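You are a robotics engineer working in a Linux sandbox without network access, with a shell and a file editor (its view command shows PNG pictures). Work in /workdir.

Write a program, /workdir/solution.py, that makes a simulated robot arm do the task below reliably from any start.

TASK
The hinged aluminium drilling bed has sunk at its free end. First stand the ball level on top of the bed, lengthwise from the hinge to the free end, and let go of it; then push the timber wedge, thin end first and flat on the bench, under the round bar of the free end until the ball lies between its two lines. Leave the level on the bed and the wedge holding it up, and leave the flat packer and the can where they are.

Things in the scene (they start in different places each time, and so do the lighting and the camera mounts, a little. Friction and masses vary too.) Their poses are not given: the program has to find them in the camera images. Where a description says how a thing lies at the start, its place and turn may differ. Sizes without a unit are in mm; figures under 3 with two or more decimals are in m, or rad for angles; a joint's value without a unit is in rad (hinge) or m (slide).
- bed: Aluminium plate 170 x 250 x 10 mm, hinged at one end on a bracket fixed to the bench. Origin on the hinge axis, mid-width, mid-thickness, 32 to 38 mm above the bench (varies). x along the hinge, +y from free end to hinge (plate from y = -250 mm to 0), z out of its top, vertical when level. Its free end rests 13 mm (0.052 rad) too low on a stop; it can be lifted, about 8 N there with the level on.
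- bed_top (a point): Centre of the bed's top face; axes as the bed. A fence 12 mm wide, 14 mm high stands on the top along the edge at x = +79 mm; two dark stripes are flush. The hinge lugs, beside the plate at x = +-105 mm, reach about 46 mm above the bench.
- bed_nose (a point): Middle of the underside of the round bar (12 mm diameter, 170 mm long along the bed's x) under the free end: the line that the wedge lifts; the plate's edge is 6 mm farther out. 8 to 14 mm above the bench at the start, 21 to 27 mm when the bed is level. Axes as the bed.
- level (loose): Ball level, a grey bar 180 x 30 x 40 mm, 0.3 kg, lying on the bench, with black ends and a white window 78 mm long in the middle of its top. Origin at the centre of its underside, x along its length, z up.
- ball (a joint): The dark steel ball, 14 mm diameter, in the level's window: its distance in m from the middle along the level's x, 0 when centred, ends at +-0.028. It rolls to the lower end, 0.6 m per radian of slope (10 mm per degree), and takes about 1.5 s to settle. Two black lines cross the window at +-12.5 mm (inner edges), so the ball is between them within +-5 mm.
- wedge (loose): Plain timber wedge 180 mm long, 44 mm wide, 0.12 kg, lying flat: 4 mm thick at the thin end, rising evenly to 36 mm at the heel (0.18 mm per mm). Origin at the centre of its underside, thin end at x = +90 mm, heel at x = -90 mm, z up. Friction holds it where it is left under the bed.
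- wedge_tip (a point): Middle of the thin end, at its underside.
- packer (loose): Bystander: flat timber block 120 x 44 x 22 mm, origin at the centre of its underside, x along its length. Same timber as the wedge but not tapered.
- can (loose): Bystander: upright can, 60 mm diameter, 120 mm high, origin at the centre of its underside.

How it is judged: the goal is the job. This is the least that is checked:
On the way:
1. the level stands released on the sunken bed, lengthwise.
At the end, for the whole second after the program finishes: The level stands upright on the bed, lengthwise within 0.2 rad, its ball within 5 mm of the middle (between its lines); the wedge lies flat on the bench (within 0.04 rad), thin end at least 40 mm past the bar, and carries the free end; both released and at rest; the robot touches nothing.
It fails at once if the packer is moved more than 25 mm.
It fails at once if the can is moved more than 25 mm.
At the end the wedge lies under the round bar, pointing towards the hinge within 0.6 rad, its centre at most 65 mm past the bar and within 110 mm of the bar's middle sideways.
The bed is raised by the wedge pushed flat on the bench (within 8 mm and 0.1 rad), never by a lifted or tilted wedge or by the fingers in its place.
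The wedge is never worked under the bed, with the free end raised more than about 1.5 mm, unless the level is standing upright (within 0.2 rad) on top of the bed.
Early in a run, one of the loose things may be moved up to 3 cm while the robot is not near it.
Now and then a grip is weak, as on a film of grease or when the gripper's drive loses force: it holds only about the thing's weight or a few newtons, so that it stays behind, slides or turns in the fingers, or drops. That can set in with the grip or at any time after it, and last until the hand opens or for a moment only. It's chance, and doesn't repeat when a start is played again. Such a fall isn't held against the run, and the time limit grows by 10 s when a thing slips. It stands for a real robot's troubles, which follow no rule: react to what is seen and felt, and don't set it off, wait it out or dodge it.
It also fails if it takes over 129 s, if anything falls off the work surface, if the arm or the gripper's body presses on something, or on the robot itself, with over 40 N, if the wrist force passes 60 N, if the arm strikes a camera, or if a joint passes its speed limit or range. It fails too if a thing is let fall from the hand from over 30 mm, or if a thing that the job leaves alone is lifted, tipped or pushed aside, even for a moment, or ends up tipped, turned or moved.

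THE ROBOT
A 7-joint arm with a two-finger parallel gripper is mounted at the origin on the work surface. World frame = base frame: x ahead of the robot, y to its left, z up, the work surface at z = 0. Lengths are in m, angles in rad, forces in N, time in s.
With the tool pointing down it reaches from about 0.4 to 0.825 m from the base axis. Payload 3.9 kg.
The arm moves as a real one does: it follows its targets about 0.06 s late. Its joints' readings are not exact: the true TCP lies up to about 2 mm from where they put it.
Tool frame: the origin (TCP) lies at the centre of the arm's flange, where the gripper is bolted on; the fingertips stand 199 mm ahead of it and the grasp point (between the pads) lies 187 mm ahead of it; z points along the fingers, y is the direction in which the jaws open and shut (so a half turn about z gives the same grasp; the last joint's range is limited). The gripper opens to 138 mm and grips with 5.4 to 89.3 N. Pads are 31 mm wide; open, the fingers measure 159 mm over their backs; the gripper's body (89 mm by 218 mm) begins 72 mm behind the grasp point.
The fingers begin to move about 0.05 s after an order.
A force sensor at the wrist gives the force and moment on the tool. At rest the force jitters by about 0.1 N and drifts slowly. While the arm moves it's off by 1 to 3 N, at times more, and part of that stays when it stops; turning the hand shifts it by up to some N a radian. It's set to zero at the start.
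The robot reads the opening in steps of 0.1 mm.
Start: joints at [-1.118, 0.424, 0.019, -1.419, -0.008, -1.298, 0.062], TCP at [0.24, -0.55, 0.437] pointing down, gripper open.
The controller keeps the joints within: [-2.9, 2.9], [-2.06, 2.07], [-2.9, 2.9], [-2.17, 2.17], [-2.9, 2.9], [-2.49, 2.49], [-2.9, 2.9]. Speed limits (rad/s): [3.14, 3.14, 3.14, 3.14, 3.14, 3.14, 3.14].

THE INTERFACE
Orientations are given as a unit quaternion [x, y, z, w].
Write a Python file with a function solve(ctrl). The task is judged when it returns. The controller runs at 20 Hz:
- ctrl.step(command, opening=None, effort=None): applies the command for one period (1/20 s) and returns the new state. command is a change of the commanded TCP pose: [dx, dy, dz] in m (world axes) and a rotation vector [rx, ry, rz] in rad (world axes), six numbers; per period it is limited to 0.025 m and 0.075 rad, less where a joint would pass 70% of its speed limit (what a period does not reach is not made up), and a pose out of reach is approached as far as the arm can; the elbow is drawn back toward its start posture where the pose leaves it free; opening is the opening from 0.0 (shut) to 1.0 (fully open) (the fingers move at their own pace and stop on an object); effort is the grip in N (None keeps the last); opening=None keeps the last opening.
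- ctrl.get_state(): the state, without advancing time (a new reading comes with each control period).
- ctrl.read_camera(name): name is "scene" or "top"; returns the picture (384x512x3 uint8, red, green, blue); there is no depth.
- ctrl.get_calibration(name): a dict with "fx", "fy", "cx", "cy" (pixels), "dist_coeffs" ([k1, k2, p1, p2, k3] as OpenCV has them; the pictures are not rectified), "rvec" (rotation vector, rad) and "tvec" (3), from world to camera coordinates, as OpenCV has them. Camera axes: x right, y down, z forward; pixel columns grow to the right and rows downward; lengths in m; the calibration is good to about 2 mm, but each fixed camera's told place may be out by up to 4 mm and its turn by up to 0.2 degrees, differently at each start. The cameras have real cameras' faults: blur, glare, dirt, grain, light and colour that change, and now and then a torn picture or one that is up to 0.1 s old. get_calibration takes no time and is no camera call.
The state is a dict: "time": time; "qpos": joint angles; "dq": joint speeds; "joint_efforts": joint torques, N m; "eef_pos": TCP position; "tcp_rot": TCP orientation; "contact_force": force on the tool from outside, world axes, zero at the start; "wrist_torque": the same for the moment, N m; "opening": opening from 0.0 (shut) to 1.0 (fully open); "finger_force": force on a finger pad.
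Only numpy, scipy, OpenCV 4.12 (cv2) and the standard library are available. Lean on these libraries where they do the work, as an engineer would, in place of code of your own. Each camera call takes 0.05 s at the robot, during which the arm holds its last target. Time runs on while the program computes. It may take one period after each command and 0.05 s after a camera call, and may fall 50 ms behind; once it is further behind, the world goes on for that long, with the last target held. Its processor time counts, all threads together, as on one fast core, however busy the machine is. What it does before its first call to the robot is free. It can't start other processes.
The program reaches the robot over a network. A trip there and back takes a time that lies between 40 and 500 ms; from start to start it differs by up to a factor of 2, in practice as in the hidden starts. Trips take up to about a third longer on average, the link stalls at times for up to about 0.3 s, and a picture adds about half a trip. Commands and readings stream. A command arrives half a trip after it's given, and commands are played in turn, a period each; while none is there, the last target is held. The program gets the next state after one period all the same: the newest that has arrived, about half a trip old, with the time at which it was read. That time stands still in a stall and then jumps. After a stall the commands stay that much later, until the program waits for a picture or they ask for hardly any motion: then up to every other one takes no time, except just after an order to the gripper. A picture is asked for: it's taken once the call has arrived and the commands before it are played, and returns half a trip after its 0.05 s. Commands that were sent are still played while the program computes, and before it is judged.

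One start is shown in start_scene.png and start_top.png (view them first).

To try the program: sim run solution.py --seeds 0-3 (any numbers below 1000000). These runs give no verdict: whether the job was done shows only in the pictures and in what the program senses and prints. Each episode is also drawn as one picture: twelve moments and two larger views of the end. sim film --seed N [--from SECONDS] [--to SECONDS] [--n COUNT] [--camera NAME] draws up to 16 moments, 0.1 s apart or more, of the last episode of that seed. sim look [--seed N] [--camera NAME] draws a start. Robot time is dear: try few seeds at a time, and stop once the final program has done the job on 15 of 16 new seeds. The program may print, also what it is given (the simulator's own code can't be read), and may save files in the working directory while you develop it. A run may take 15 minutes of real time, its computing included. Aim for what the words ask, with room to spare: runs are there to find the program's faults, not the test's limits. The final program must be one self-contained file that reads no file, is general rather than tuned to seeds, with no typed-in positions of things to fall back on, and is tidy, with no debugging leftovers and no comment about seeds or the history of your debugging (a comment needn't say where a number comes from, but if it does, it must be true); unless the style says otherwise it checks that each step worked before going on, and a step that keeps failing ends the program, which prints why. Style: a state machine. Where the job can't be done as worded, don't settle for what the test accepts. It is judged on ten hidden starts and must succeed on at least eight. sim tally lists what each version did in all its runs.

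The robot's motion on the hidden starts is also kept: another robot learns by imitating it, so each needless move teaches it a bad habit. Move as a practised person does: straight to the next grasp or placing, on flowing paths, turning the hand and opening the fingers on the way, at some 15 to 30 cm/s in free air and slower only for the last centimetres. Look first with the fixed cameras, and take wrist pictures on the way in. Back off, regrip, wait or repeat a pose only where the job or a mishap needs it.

View /workdir/start_scene.png

View /workdir/start_top.png

```bash
cd /workdir; ls -la; sim --help; sim run --help; sim film --help; sim look --help; nproc; python3 -V
```

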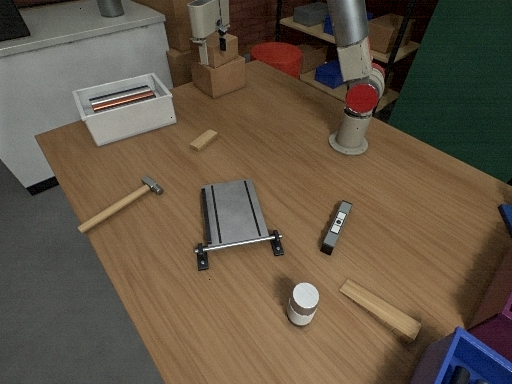

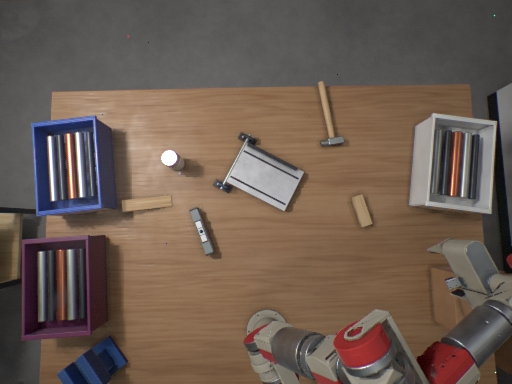

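```text
total 576
drwxr-xr-x  3 agent agent   4096 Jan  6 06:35 .
drwxr-xr-x 23 root  root    4096 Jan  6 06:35 ..
drwxr-xr-x  2 agent agent   4096 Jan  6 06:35 pics
-rw-r--r--  1 agent agent 328580 Jan  1  1970 start_scene.png
-rw-r--r--  1 agent agent 243182 Jan  1  1970 start_top.png
usage: sim [-h] {run,look,film,tally} ...

positional arguments:
  {run,look,film,tally}

options:
  -h, --help            show this help message and exit
usage: sim run [-h] [--seeds SEEDS] [--film] program

positional arguments:
  program

options:
  -h, --help     show this help message and exit
  --seeds SEEDS
  --film
usage: sim film [-h] [--seed SEED] [--from START] [--to STOP] [--n N]
                [--camera CAMERA]

options:
  -h, --help       show this help message and exit
  --seed SEED
  --from START
  --to STOP
  --n N
  --camera CAMERA
usage: sim look [-h] [--seed SEED] [--camera CAMERA]

options:
  -h, --help       show this help message and exit
  --seed SEED
  --camera CAMERA
4
Python 3.13.15
```

```bash
cd /workdir; ls -la pics; sim look --seed 1; sim look --seed 2 --camera top; sim look --seed 2 --camera scene; ls -la pics; sim tally; python3 -c "import numpy,scipy,cv2;print(numpy.__version__,scipy.__version__,cv2.__version__)"; python3 -c "import matplotlib, PIL"; pip list 2>/dev/null
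```

```text
total 8
drwxr-xr-x 2 agent agent 4096 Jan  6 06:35 .
drwxr-xr-x 3 agent agent 4096 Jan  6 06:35 ..
picture: /workdir/pics/look_1.png
picture: /workdir/pics/look_2.png
picture: /workdir/pics/look_3.png
total 880
drwxr-xr-x 2 agent agent   4096 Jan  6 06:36 .
drwxr-xr-x 3 agent agent   4096 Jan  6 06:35 ..
-rw-r--r-- 1 agent agent 271529 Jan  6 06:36 look_1.png
-rw-r--r-- 1 agent agent 353511 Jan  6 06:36 look_2.png
-rw-r--r-- 1 agent agent 261307 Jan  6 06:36 look_3.png
no runs yet
2.3.5 1.16.1 4.12.0
Traceback (most recent call last):
  File "<string>", line 1, in <module>
    import matplotlib, PIL
ModuleNotFoundError: No module named 'matplotlib'
```

View /workdir/pics/look_1.png

View /workdir/pics/look_2.png

View /workdir/pics/look_3.png

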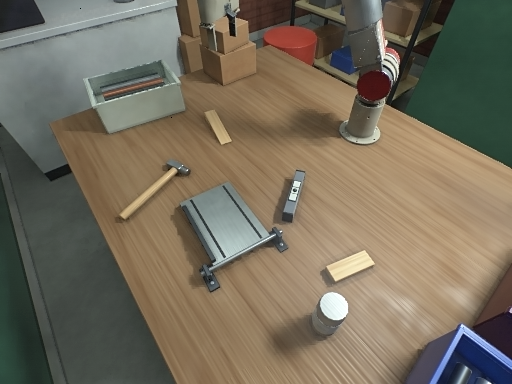

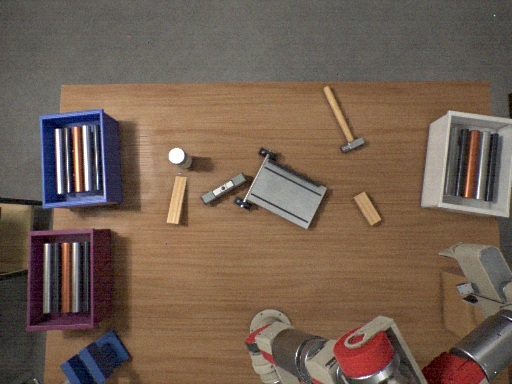

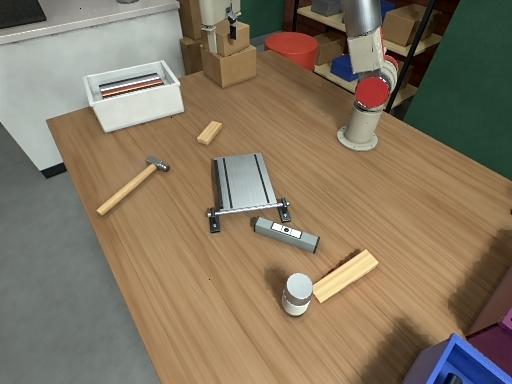

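```bash
cd /workdir; mkdir -p data dev; cat > dev/capture.py <<'E'
import pickle, time, os, numpy as np
def solve(ctrl):
    d={'state':ctrl.get_state(),'cal':{n:ctrl.get_calibration(n) for n in('top','scene')},'img':{'top':[],'scene':[]}}
    for i in range(3):
        for n in('top','scene'):
            d['img'][n].append(ctrl.read_camera(n)); print(n,ctrl.get_state()['time'])
    name='data/cap_%d.pkl'%time.time_ns()
    pickle.dump(d,open(name,'wb'))
    print(name,os.getcwd()); print(d['state'],d['cal'])
E
time sim run dev/capture.py --seeds 0-3; ls data pics
```

```text
seed 0: ran (3.47 s)
  peaks (forces smoothed over 0.04 s; joint_speed as a share of its limit): {'wrist_N': 2.86, 'joint_speed': 0.02}
  printed:
    top 0.2667
    scene 0.6083
    top 0.975
    scene 1.3333
    top 1.6833
    scene 2.0667
    data/cap_1799217421541145783.pkl /workdir
    {'time': 0.0, 'qpos': array([-1.1185275 ,  0.43346095,  0.02619615, -1.42753255, -0.00345314,
           -1.29553111,  0.05766959]), 'dq': array([-0.00136431, -0.0393578 , -0.0095221 ,  0.02036432, -0.00960495,
            0.02852672,  0.00063759]), 'joint_efforts': array([-5.78411642e-03, -2.83011339e+01, -1.09738836e+00,  1.20643590e+01,
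           -8.96882321e-01, -1.71223422e-01,  1.55653485e-02]), 'eef_pos': array([ 0.24316044, -0.54897229,  0.42816759]), 'tcp_rot': array([ 0.83878823, -0.54439398, -0.00452079, -0.00700393]), 'contact_force': array([0., 0., 0.]), 'wrist_torque': array([-0.00264676, -0.00171202, -0.00398115]), 'finger_force': 0.0, 'opening': 1.0002762029364733} {'top': {'fx': 313.168, 'fy': 312.81600000000003, 'cx': 257.476, 'cy': 193.404, 'dist_coeffs': array([-0.05175,  0.06278,  0.00049,  0.00097, -0.02126]), 'rvec': array([ 2.18934302, -2.16216391,  0.09483201]), 'tvec': array([0.01716501, 0.51377185, 1.16394447])}, 'scene': {'fx': 278.93333333333334, 'fy': 278.93333333333334, 'cx': 255.76666666666668, 'cy': 191.76666666666668, 'dist_coeffs': array([0., 0., 0., 0., 0.]), 'rvec': array([ 0.95667478,  2.55874954, -0.94811568]), 'tvec': array([ 0.36662687, -0.23077813,  1.11046322])}}
seed 1: ran (5.16 s, 0.21 s of it while the program computed)
  peaks (forces smoothed over 0.04 s; joint_speed as a share of its limit): {'wrist_N': 2.86, 'joint_speed': 0.02}
  printed:
    top 0.5917
    scene 1.2333
    top 1.8417
    scene 2.5083
    top 3.075
    scene 3.675
    data/cap_1799217420290241719.pkl /workdir
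    {'time': 0.0, 'qpos': array([-1.11852625,  0.43346209,  0.02619441, -1.42753379, -0.00345279,
           -1.29552781,  0.05766713]), 'dq': array([-0.00105316, -0.03856759, -0.00546255,  0.02220507, -0.00933786,
            0.02691161,  0.00124719]), 'joint_efforts': array([-4.95761950e-03, -2.82949840e+01, -1.09443187e+00,  1.20716798e+01,
           -8.91404049e-01, -1.68861421e-01,  1.54690572e-02]), 'eef_pos': array([ 0.24316056, -0.54897253,  0.42816647]), 'tcp_rot': array([ 0.83878879, -0.54439314, -0.00452048, -0.00700355]), 'contact_force': array([0., 0., 0.]), 'wrist_torque': array([ 0.00392863, -0.00898854,  0.00265935]), 'finger_force': 0.0, 'opening': 1.0002762029364733} {'top': {'fx': 313.168, 'fy': 312.81600000000003, 'cx': 257.476, 'cy': 193.404, 'dist_coeffs': array([-0.05175,  0.06278,  0.00049,  0.00097, -0.02126]), 'rvec': array([ 2.20386899, -2.17012833,  0.12798047]), 'tvec': array([0.0041043 , 0.51751221, 1.14647741])}, 'scene': {'fx': 278.93333333333334, 'fy': 278.93333333333334, 'cx': 255.76666666666668, 'cy': 191.76666666666668, 'dist_coeffs': array([0., 0., 0., 0., 0.]), 'rvec': array([ 0.90633565,  2.61906287, -0.95886051]), 'tvec': array([ 0.40509364, -0.23790015,  1.09199464])}}
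seed 2: ran (4.28 s, 0.25 s of it while the program computed)
  peaks (forces smoothed over 0.04 s; joint_speed as a share of its limit): {'wrist_N': 2.86, 'joint_speed': 0.02}
  printed:
    top 0.55
    scene 1.0167
    top 1.475
    scene 1.9583
    top 2.4083
    scene 2.8417
    data/cap_1799217418758649888.pkl /workdir
    {'time': 0.0, 'qpos': array([-1.11852457,  0.43346213,  0.02619521, -1.42753267, -0.00345415,
           -1.29552681,  0.05766796]), 'dq': array([ 0.00208988, -0.03771863, -0.00648476,  0.0188131 , -0.00960053,
            0.02582591,  0.00058945]), 'joint_efforts': array([-5.89506337e-03, -2.83006289e+01, -1.10362342e+00,  1.20642919e+01,
           -8.95197485e-01, -1.70806035e-01,  8.91323547e-03]), 'eef_pos': array([ 0.24316188, -0.54897251,  0.4281669 ]), 'tcp_rot': array([ 0.83878932, -0.54439233, -0.00451982, -0.00700261]), 'contact_force': array([0., 0., 0.]), 'wrist_torque': array([ 0.00098941,  0.00516183, -0.00281133]), 'finger_force': 0.0, 'opening': 1.0002762029364733} {'top': {'fx': 313.168, 'fy': 312.81600000000003, 'cx': 257.476, 'cy': 193.404, 'dist_coeffs': array([-0.05175,  0.06278,  0.00049,  0.00097, -0.02126]), 'rvec': array([ 2.16574355, -2.16268948,  0.05739517]), 'tvec': array([0.04870124, 0.50436489, 1.14821094])}, 'scene': {'fx': 278.93333333333334, 'fy': 278.93333333333334, 'cx': 255.76666666666668, 'cy': 191.76666666666668, 'dist_coeffs': array([0., 0., 0., 0., 0.]), 'rvec': array([ 0.86284383,  2.6044533 , -0.96492134]), 'tvec': array([ 0.38992803, -0.20911855,  1.09372105])}}
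seed 3: ran (4.83 s)
  peaks (forces smoothed over 0.04 s; joint_speed as a share of its limit): {'wrist_N': 2.86, 'joint_speed': 0.02}
  printed:
    top 0.4083
    scene 0.9917
    top 1.5333
    scene 2.175
    top 2.7583
    scene 3.35
    data/cap_1799217421303865297.pkl /workdir
    {'time': 0.0, 'qpos': array([-1.11852578,  0.43346191,  0.02619397, -1.42753281, -0.00345111,
           -1.29552847,  0.05766835]), 'dq': array([ 0.0009792 , -0.03729869, -0.00817981,  0.01930852, -0.0106314 ,
            0.02400183,  0.00031197]), 'joint_efforts': array([ 3.48710496e-04, -2.82980027e+01, -1.10041261e+00,  1.20586755e+01,
           -8.95357372e-01, -1.67236466e-01,  1.67525722e-02]), 'eef_pos': array([ 0.24316087, -0.54897246,  0.42816691]), 'tcp_rot': array([ 0.83878834, -0.54439382, -0.00451991, -0.00700404]), 'contact_force': array([0., 0., 0.]), 'wrist_torque': array([-0.00261468, -0.00363487, -0.00555835]), 'finger_force': 0.0, 'opening': 1.0002762029364733} {'top': {'fx': 313.168, 'fy': 312.81600000000003, 'cx': 257.476, 'cy': 193.404, 'dist_coeffs': array([-0.05175,  0.06278,  0.00049,  0.00097, -0.02126]), 'rvec': array([ 2.20803788, -2.17792577,  0.04174244]), 'tvec': array([0.01366008, 0.49382345, 1.19744307])}, 'scene': {'fx': 278.93333333333334, 'fy': 278.93333333333334, 'cx': 255.76666666666668, 'cy': 191.76666666666668, 'dist_coeffs': array([0., 0., 0., 0., 0.]), 'rvec': array([ 0.87832083,  2.58489244, -1.00895966]), 'tvec': array([ 0.40564314, -0.1916994 ,  1.10373851])}}
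4 run
data:
cap_1799217418758649888.pkl
cap_1799217420290241719.pkl
cap_1799217421303865297.pkl
cap_1799217421541145783.pkl

pics:
look_1.png
look_2.png
look_3.png

real	0m26.361s
user	0m0.047s
sys	0m0.009s
```

```bash
cd /workdir; cd data; mv cap_1799217421541145783.pkl s0.pkl; mv cap_1799217420290241719.pkl s1.pkl; mv cap_1799217418758649888.pkl s2.pkl; mv cap_1799217421303865297.pkl s3.pkl; cd ..
cat > dev/capture.py <<'E'
import pickle, time, os, numpy as np
def solve(ctrl):
    d={'state':ctrl.get_state(),'cal':{n:ctrl.get_calibration(n) for n in('top','scene')},'img':{'top':[],'scene':[]}}
    for n in('top','scene'):
        d['img'][n].append(ctrl.read_camera(n))
    name='data/cap_%d.pkl'%time.time_ns()
    pickle.dump(d,open(name,'wb'))
    print(name)
E
sim run dev/capture.py --seeds 4-23 > /tmp/o.txt; python3 - <<'E'
import re,os
t=open('/tmp/o.txt').read()
for s,f in re.findall(r'seed (\d+):.*?(data/cap_\d+.pkl)',t,re.S): os.rename(f,'data/s%s.pkl'%s)
E
grep seed /tmp/o.txt; ls data pics
cat > dev/common.py <<'E'
import pickle, numpy as np, cv2
def load(s): return pickle.load(open('/workdir/data/s%s.pkl'%s,'rb'))
def proj(cal,P):
    K=np.array([[cal['fx'],0,cal['cx']],[0,cal['fy'],cal['cy']],[0,0,1]])
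    return cv2.projectPoints(np.asarray(P,float).reshape(-1,3),cal['rvec'],cal['tvec'],K,cal['dist_coeffs'])[0].reshape(-1,2)
def ortho(img,cal,z=0,res=.002,x=(.15,1.0),y=(-.6,.6)):
    X,Y=np.meshgrid(np.arange(x[1],x[0],-res),np.arange(y[1],y[0],-res),indexing='ij')
    uv=proj(cal,np.stack([X,Y,0*X+z],-1)).reshape(*X.shape,2).astype(np.float32)
    return cv2.remap(img,uv[...,0],uv[...,1],cv2.INTER_CUBIC)
def save(n,im): cv2.imwrite(n,im[...,::-1] if im.ndim==3 else im)
def grid(ims,c):
    while len(ims)%c: ims=ims+[ims[0]*0]
    return np.vstack([np.hstack(ims[i:i+c]) for i in range(0,len(ims),c)])
E
cd dev; python3 - <<'E'
from common import *
for k in range(2):
    ims=[]
    for s in range(12*k,12*k+12):
        d=load(s); o=ortho(d['img']['top'][0],d['cal']['top']); cv2.putText(o,str(s),(5,20),0,.7,(255,255,0),2); ims.append(o)
    save('/tmp/g%d.png'%k,grid(ims,3))
for n in ('top','scene'):
  for s in range(6):
    c=load(s)['cal'][n]; R=cv2.Rodrigues(c['rvec'])[0]; print(n,-R.T@c['tvec'],R[2])
E
```

```text
seed 4: ran (2.28 s)
seed 5: ran (1.98 s)
seed 6: ran (2.0 s)
seed 7: ran (2.13 s)
seed 8: ran (2.21 s)
seed 9: ran (2.13 s)
seed 10: ran (2.1 s)
seed 11: ran (2.48 s)
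seed 12: ran (2.18 s)
seed 13: ran (2.51 s)
seed 14: ran (2.11 s)
seed 15: ran (2.25 s)
seed 16: ran (2.14 s)
seed 17: ran (2.42 s)
seed 18: ran (2.37 s)
seed 19: ran (2.33 s)
seed 20: ran (2.11 s)
seed 21: ran (2.4 s)
seed 22: ran (2.18 s)
seed 23: ran (2.37 s)
data:
s0.pkl
s1.pkl
s10.pkl
s11.pkl
s12.pkl
s13.pkl
s14.pkl
s15.pkl
s16.pkl
s17.pkl
s18.pkl
s19.pkl
s2.pkl
s20.pkl
s21.pkl
s22.pkl
s23.pkl
s3.pkl
s4.pkl
s5.pkl
s6.pkl
s7.pkl
s8.pkl
s9.pkl

pics:
look_1.png
look_2.png
look_3.png
top [0.40903142 0.0216692  1.20467698] [ 0.0880537   0.00161145 -0.99611443]
top [0.41086453 0.0415902  1.18815268] [ 0.09105044 -0.02521751 -0.99552694]
top [0.40693018 0.01388799 1.1871643 ] [ 0.08321925  0.03036352 -0.99606858]
top [0.43656624 0.00895173 1.21952773] [ 0.04715828  0.0095002  -0.99884225]
top [0.42589895 0.01396111 1.2121155 ] [ 8.58925715e-02 -7.22604580e-04 -9.96304142e-01]
top [0.41370609 0.02200838 1.21958496] [ 0.07746178 -0.00620832 -0.99697599]
scene [0.87080509 0.43459836 0.68820427] [-0.43250697 -0.48941714 -0.75723747]
scene [0.85409071 0.45476223 0.69055775] [-0.38515807 -0.51354184 -0.76676465]
scene [0.84396708 0.45922493 0.68471322] [-0.40113311 -0.51759876 -0.75576699]
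scene [0.86049494 0.45934926 0.68416405] [-0.40984647 -0.53845513 -0.73626893]
scene [0.8857025  0.4491444  0.67842852] [-0.46689028 -0.51596257 -0.71818945]
scene [0.88203409 0.45295233 0.68519085] [-0.4256377  -0.52723128 -0.73543166]
```

View /tmp/g0.png

View /tmp/g1.png

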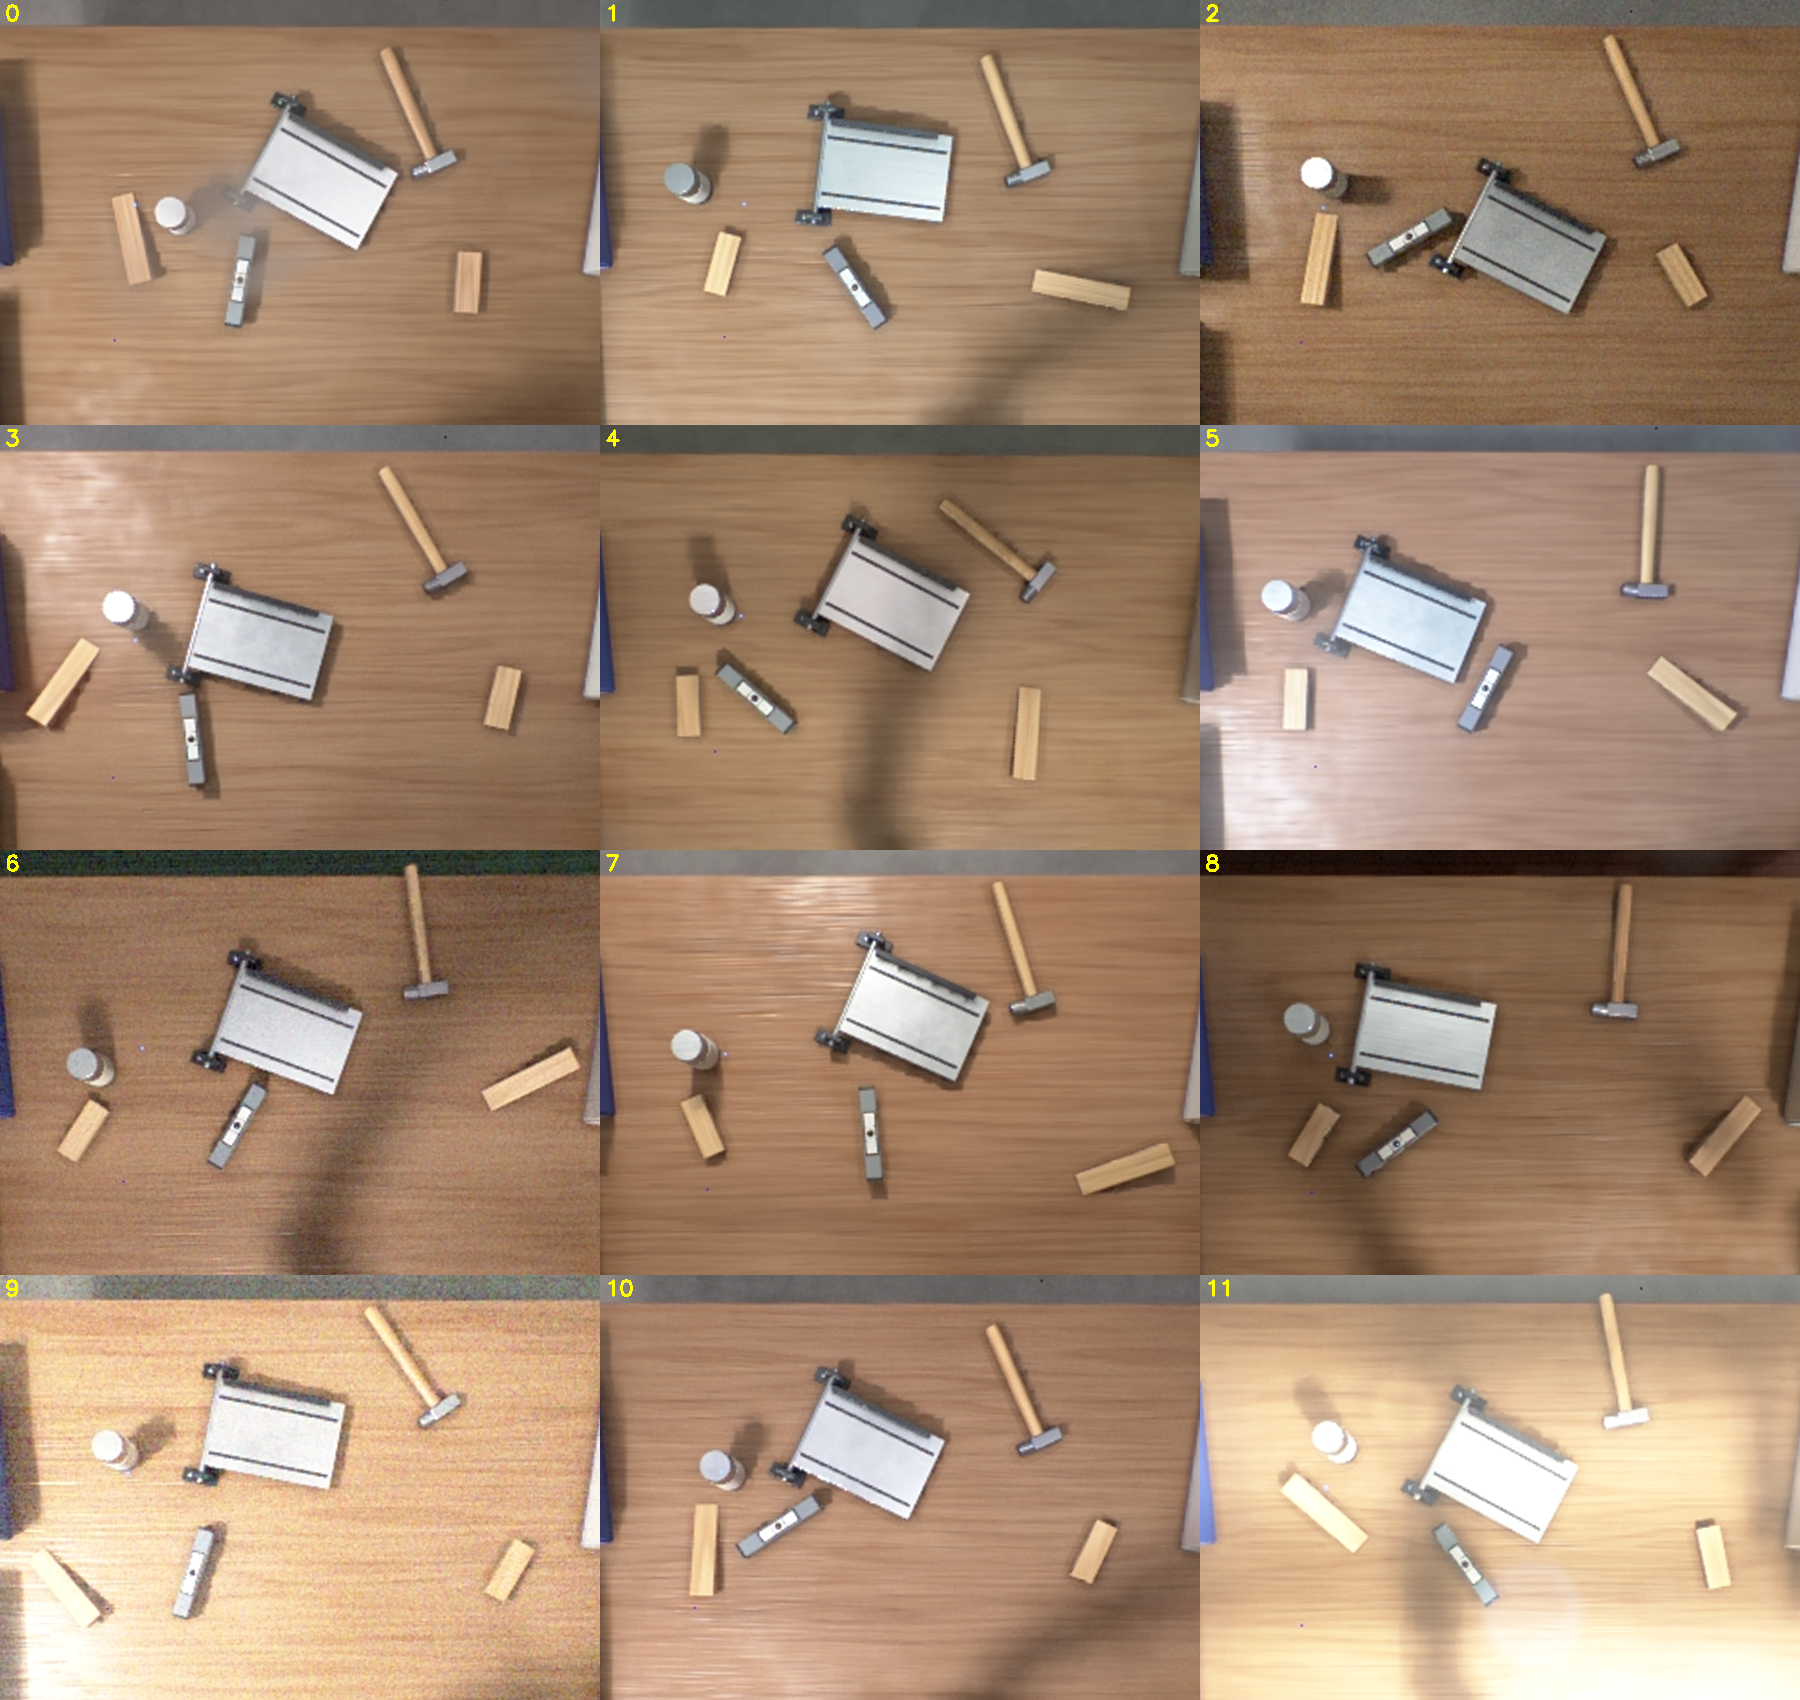

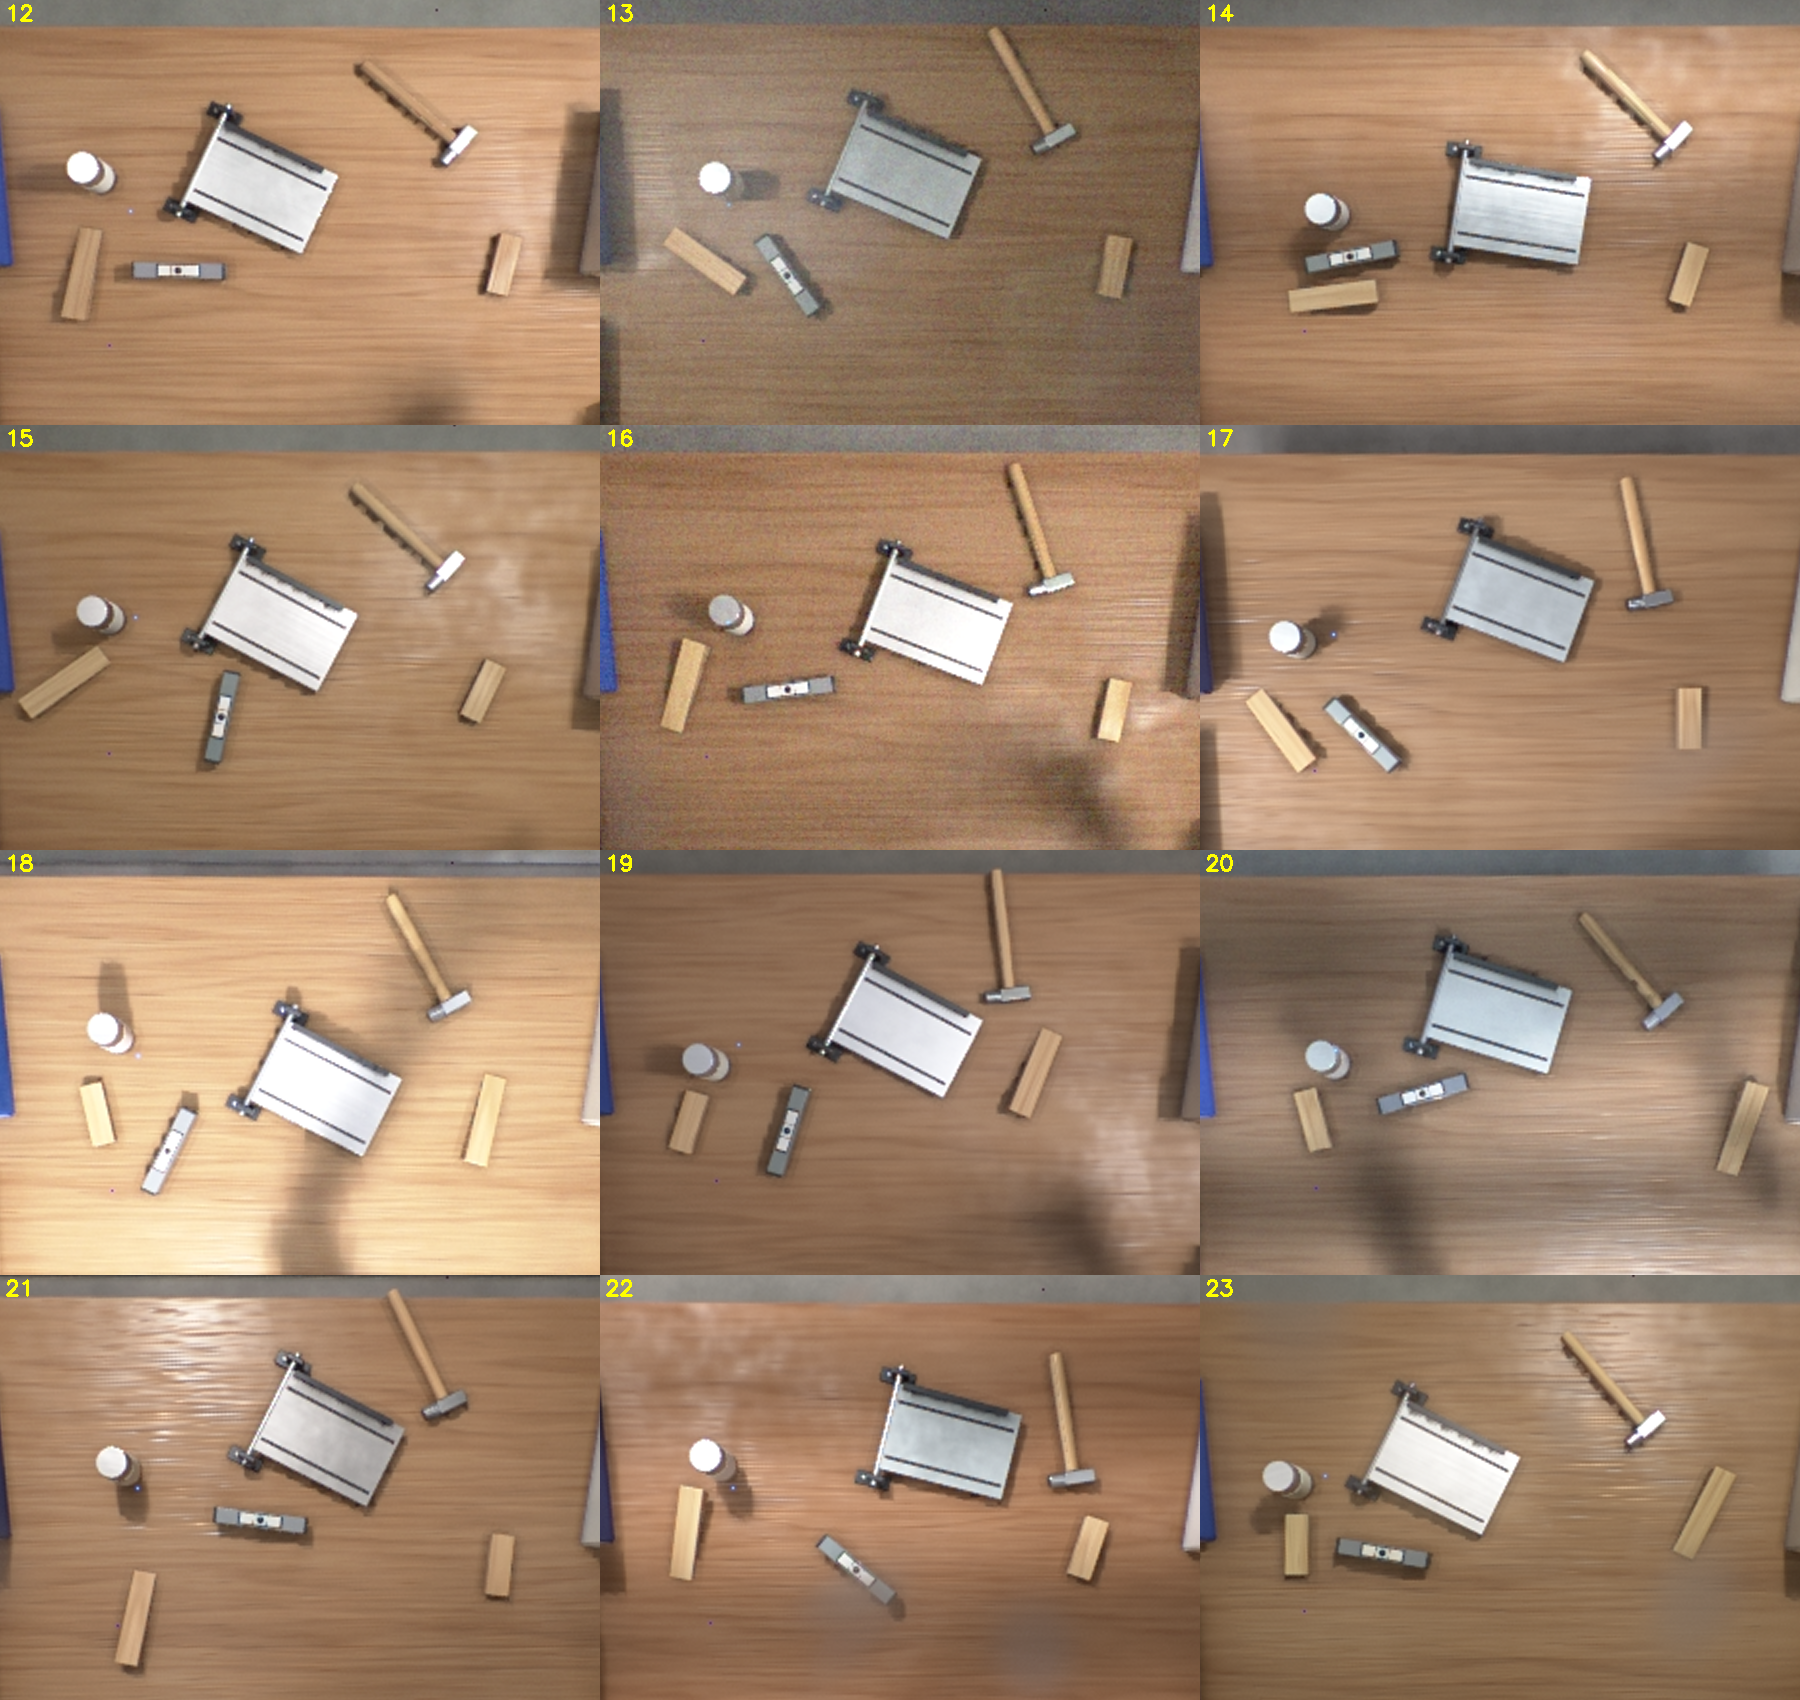

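```bash
cd /workdir/dev; python3 - <<'E'
from common import *
for k in range(2):
    ims=[]
    for s in range(12*k,12*k+12):
        d=load(s); o=d['img']['scene'][0].copy(); cv2.putText(o,str(s),(5,20),0,.7,(255,255,0),2); ims.append(o)
    save('/tmp/g%d.png'%k,grid(ims,3))
d=load(1)
a=np.mean(d['img']['top'],0).astype(np.uint8); b=np.mean(d['img']['scene'],0).astype(np.uint8)
save('/tmp/z.png',np.vstack([cv2.resize(a[110:270,140:440],None,fx=5,fy=5,interpolation=cv2.INTER_CUBIC),cv2.resize(b[100:340,100:400],None,fx=5,fy=5,interpolation=cv2.INTER_CUBIC)]))
E
```

View /tmp/g0.png

View /tmp/g1.png

View /tmp/z.png

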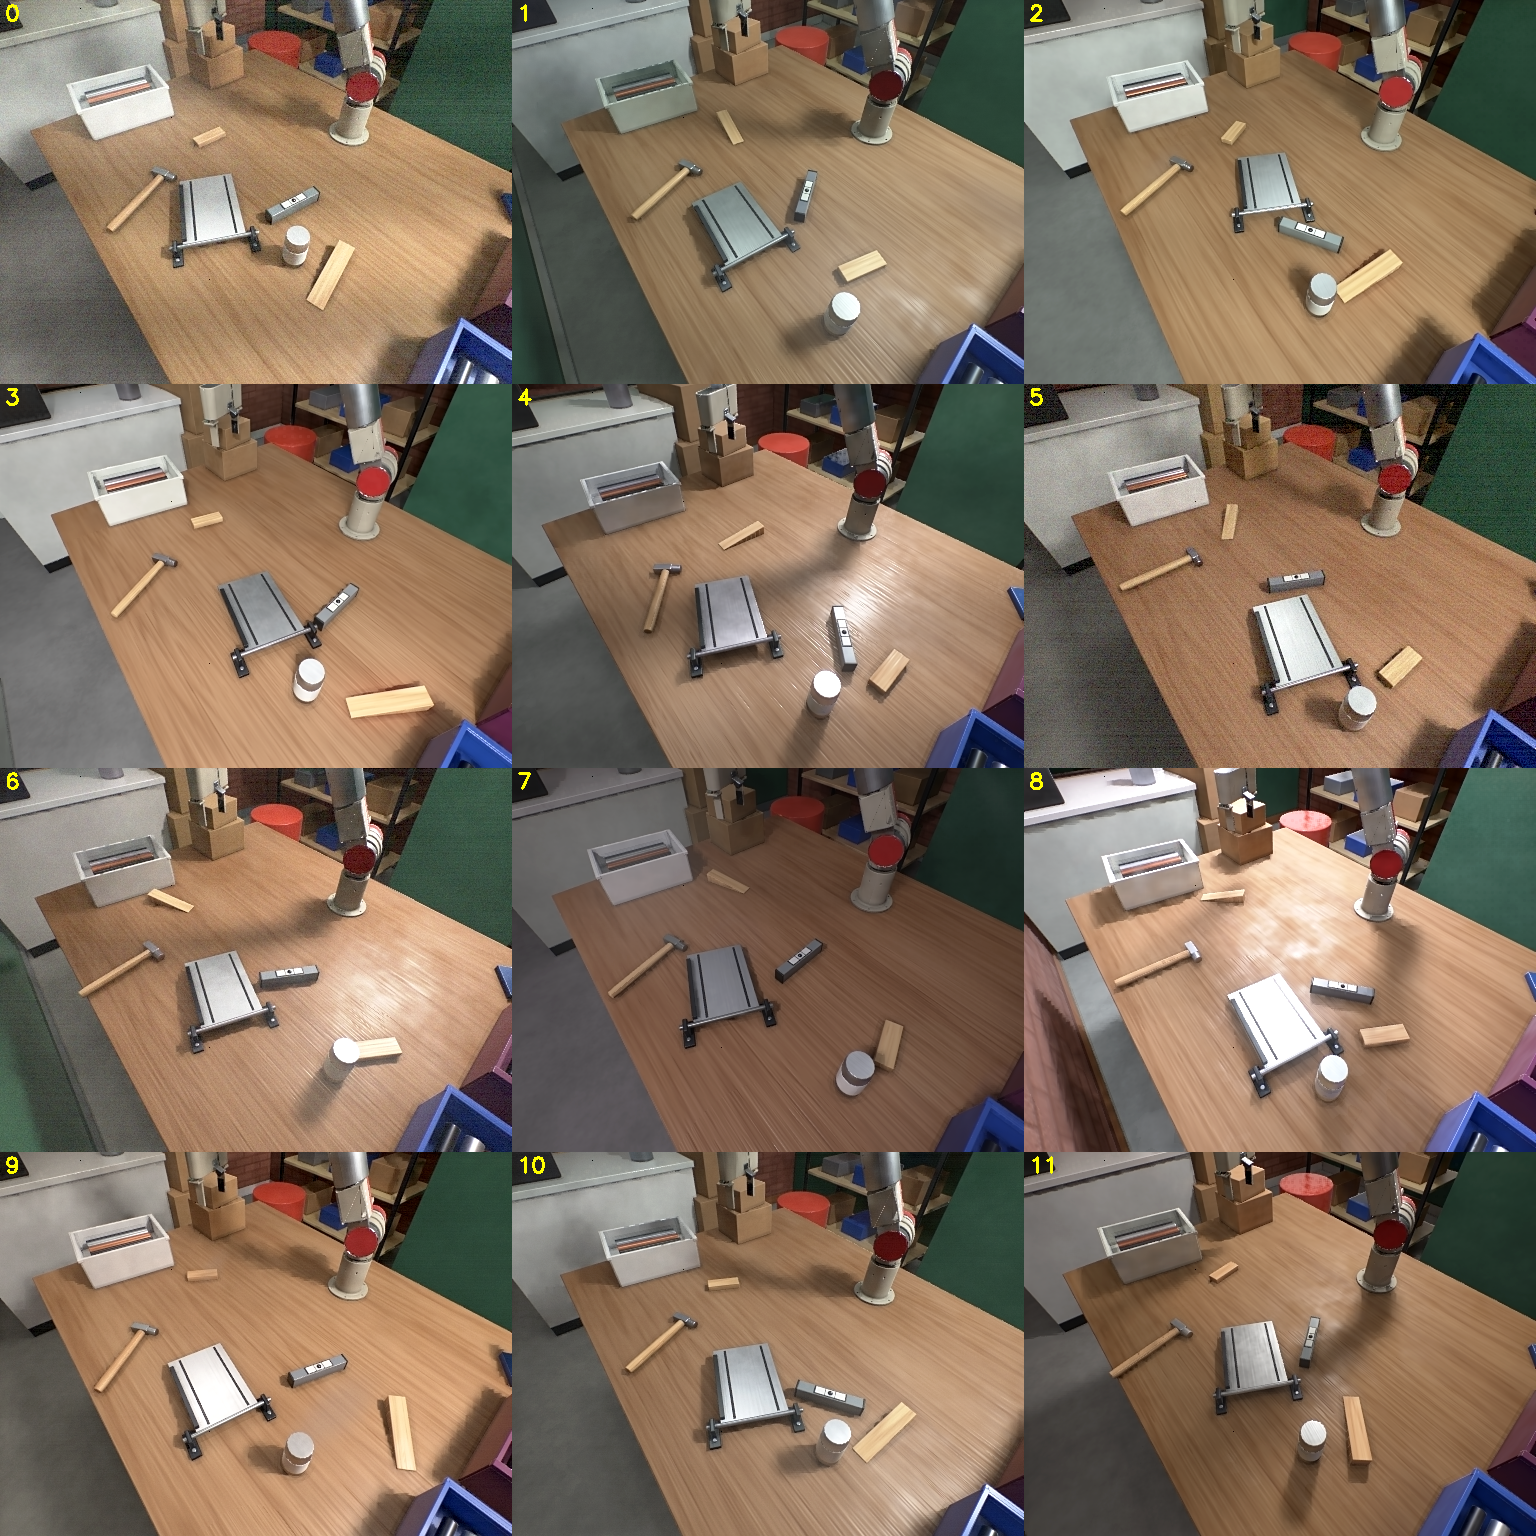

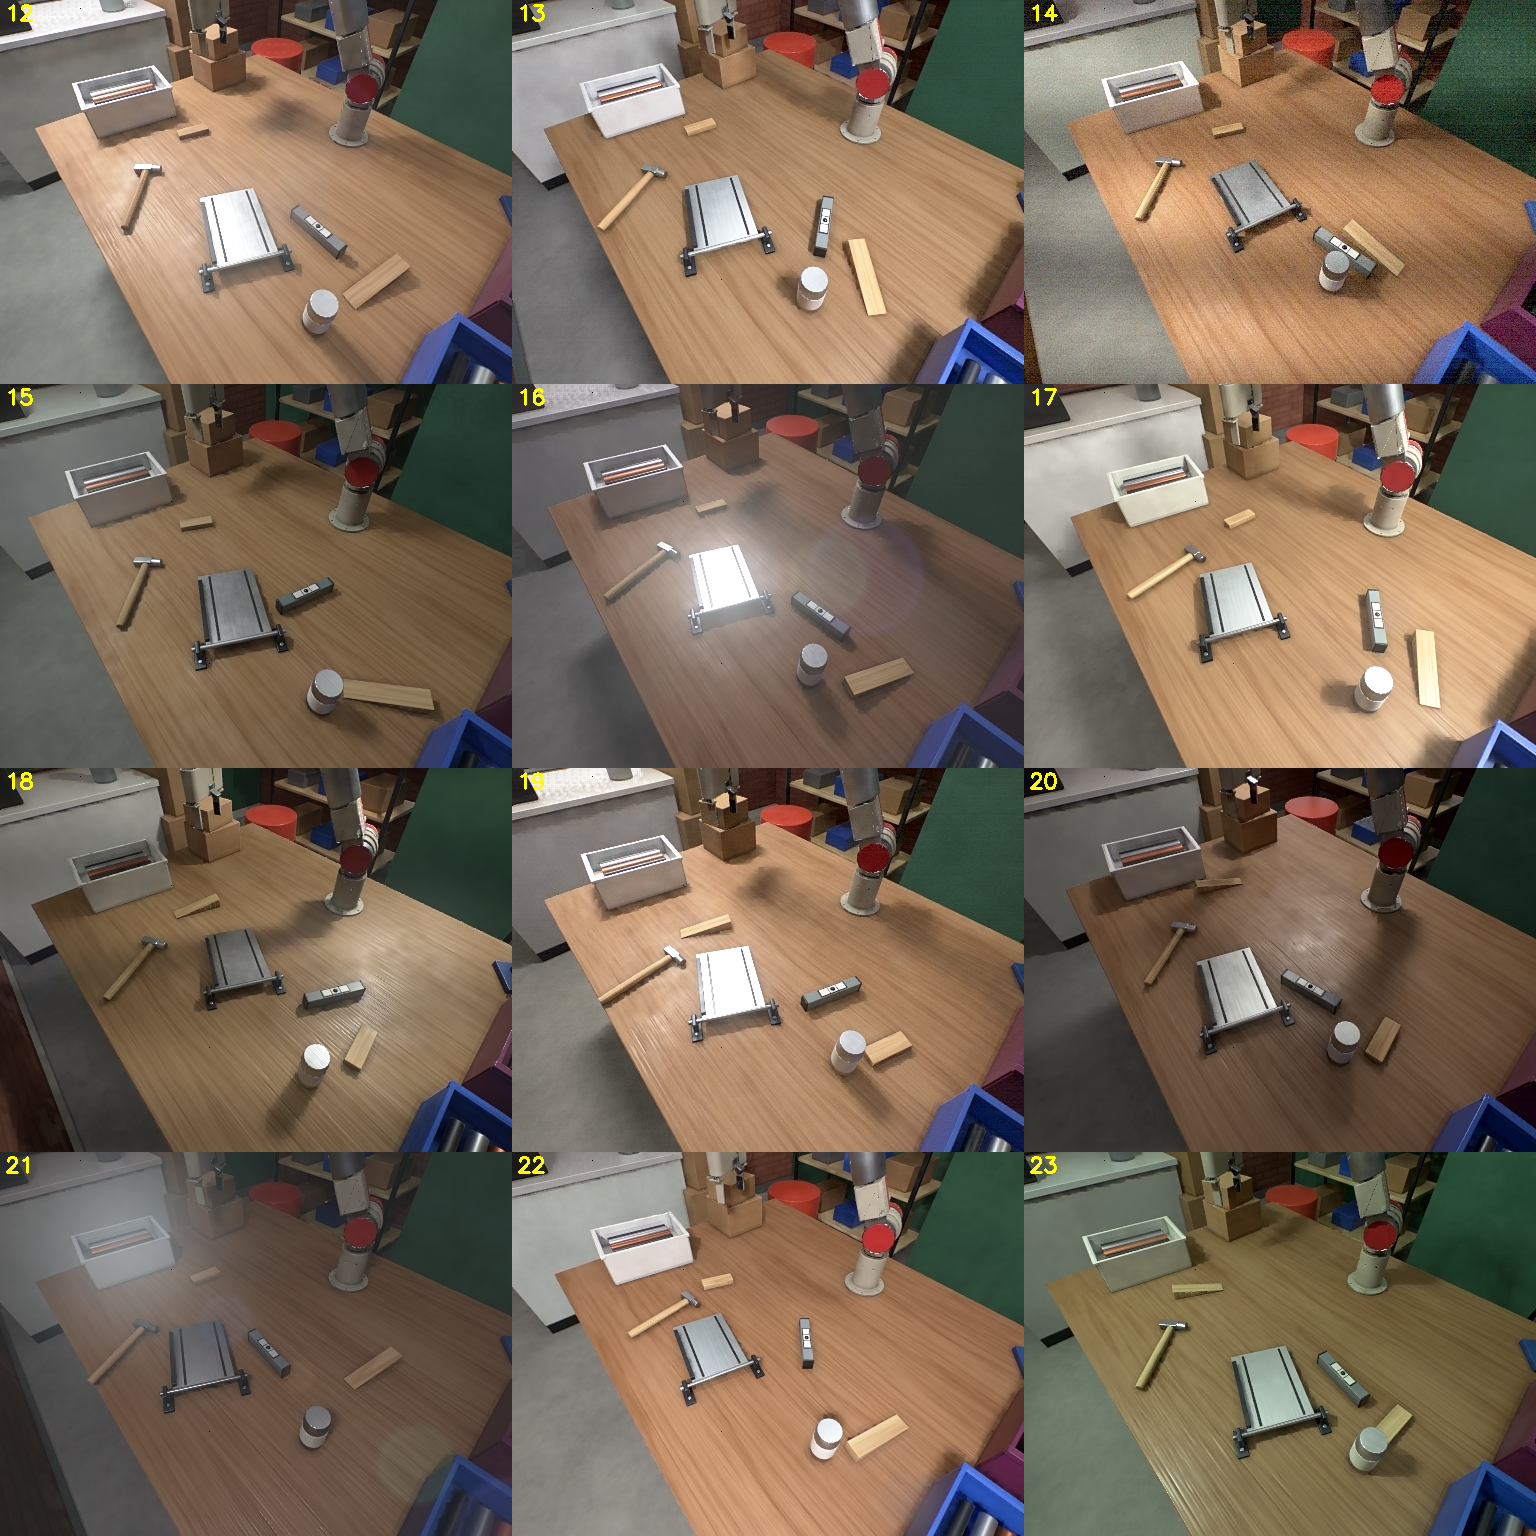

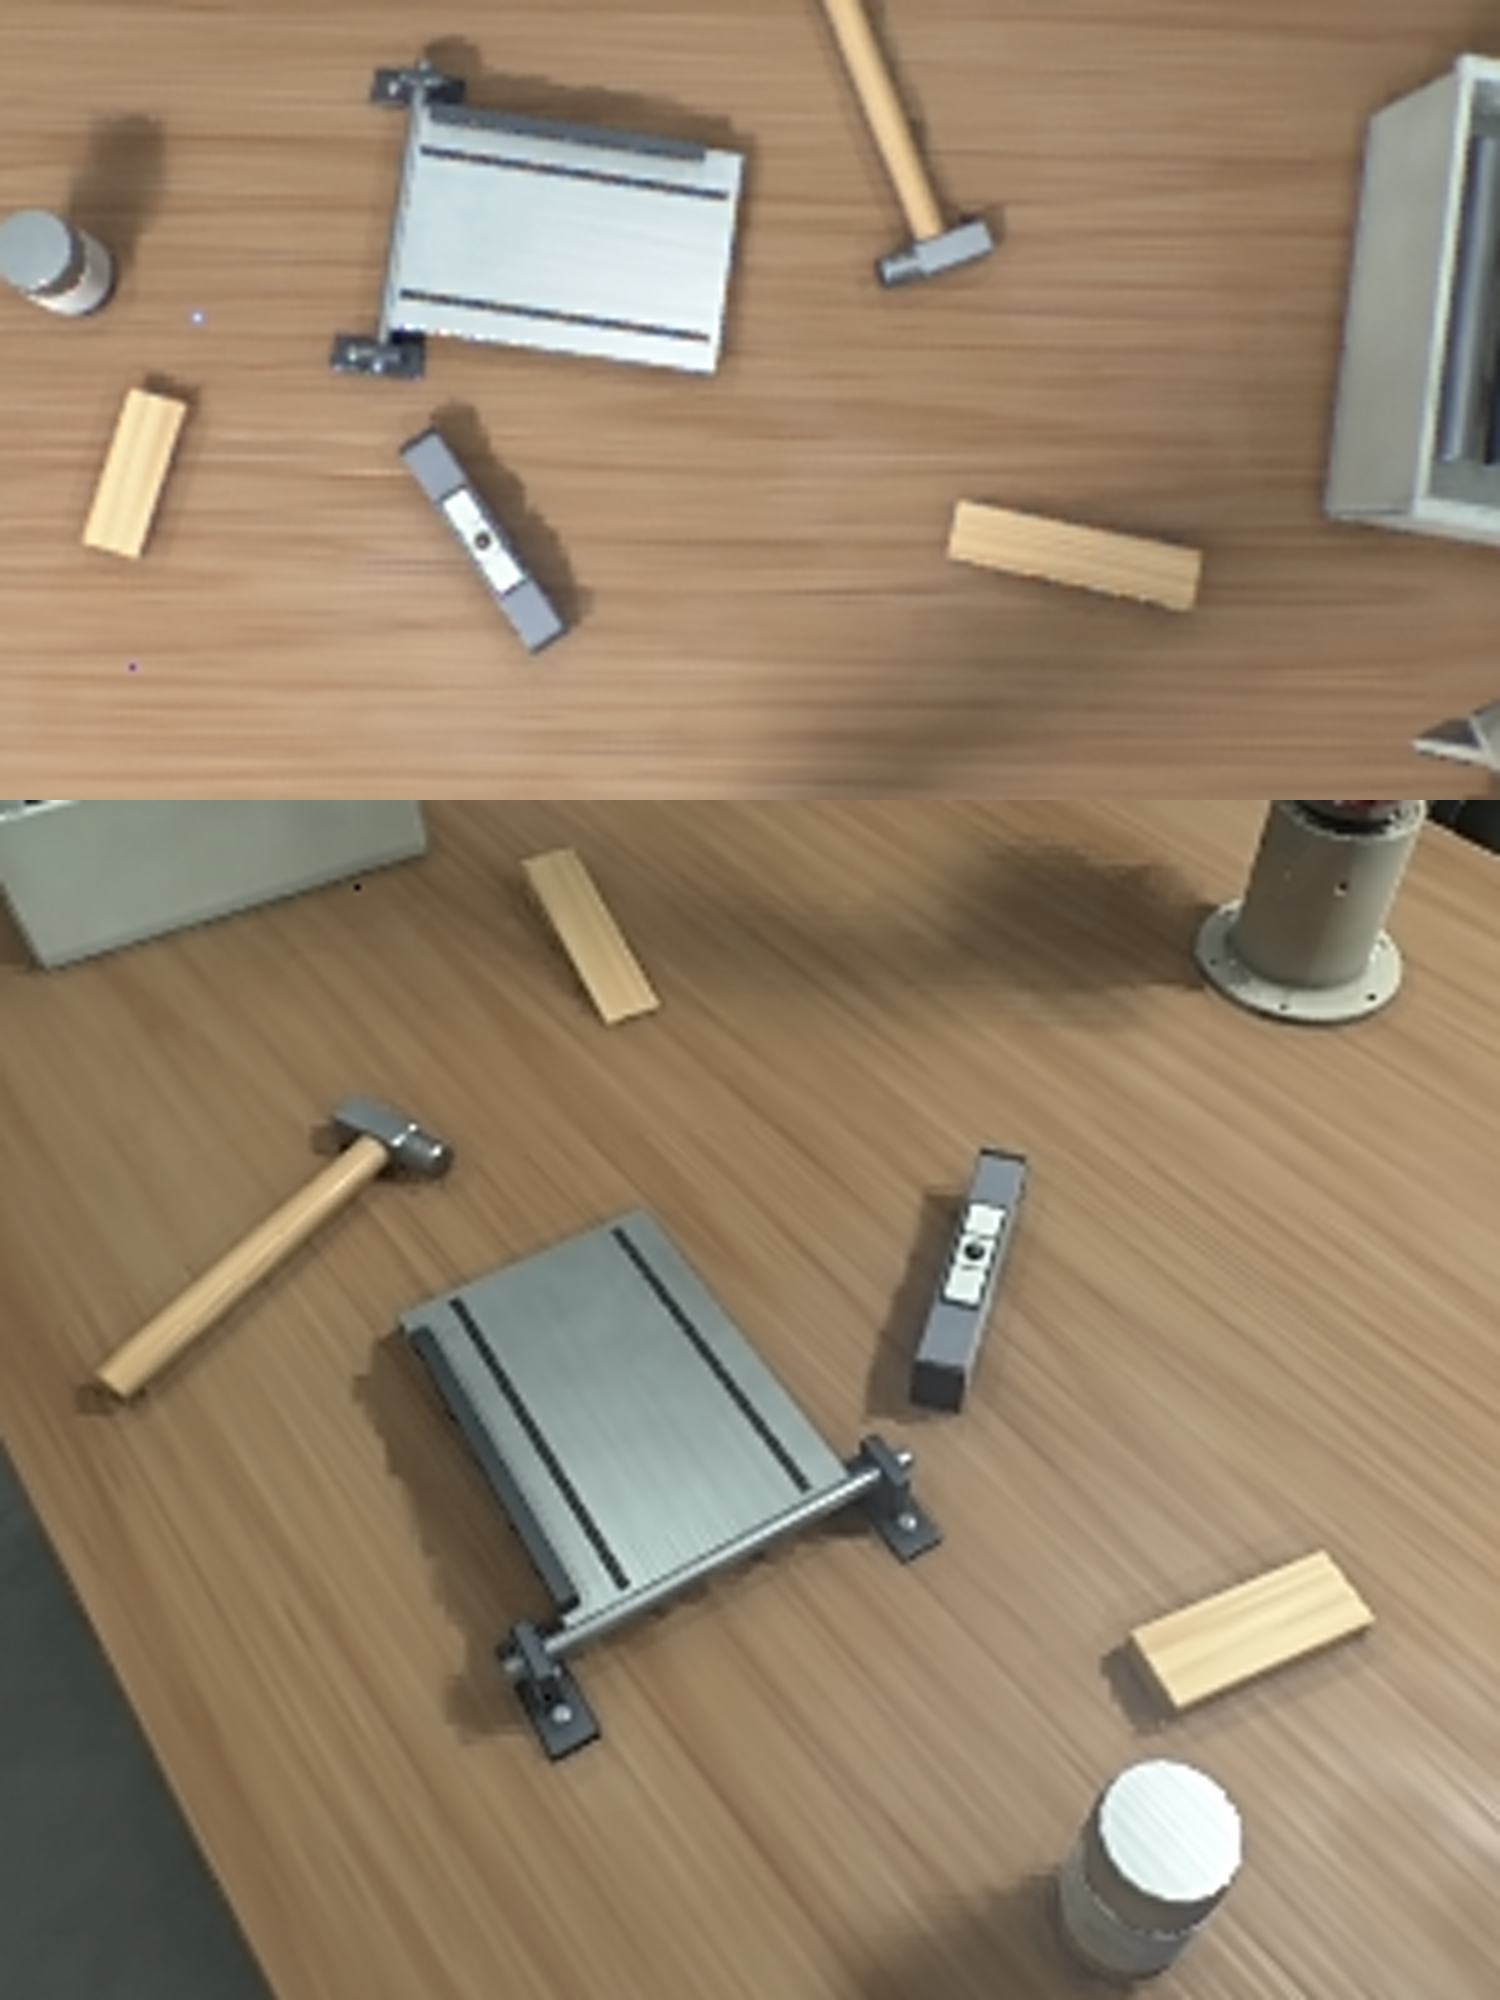

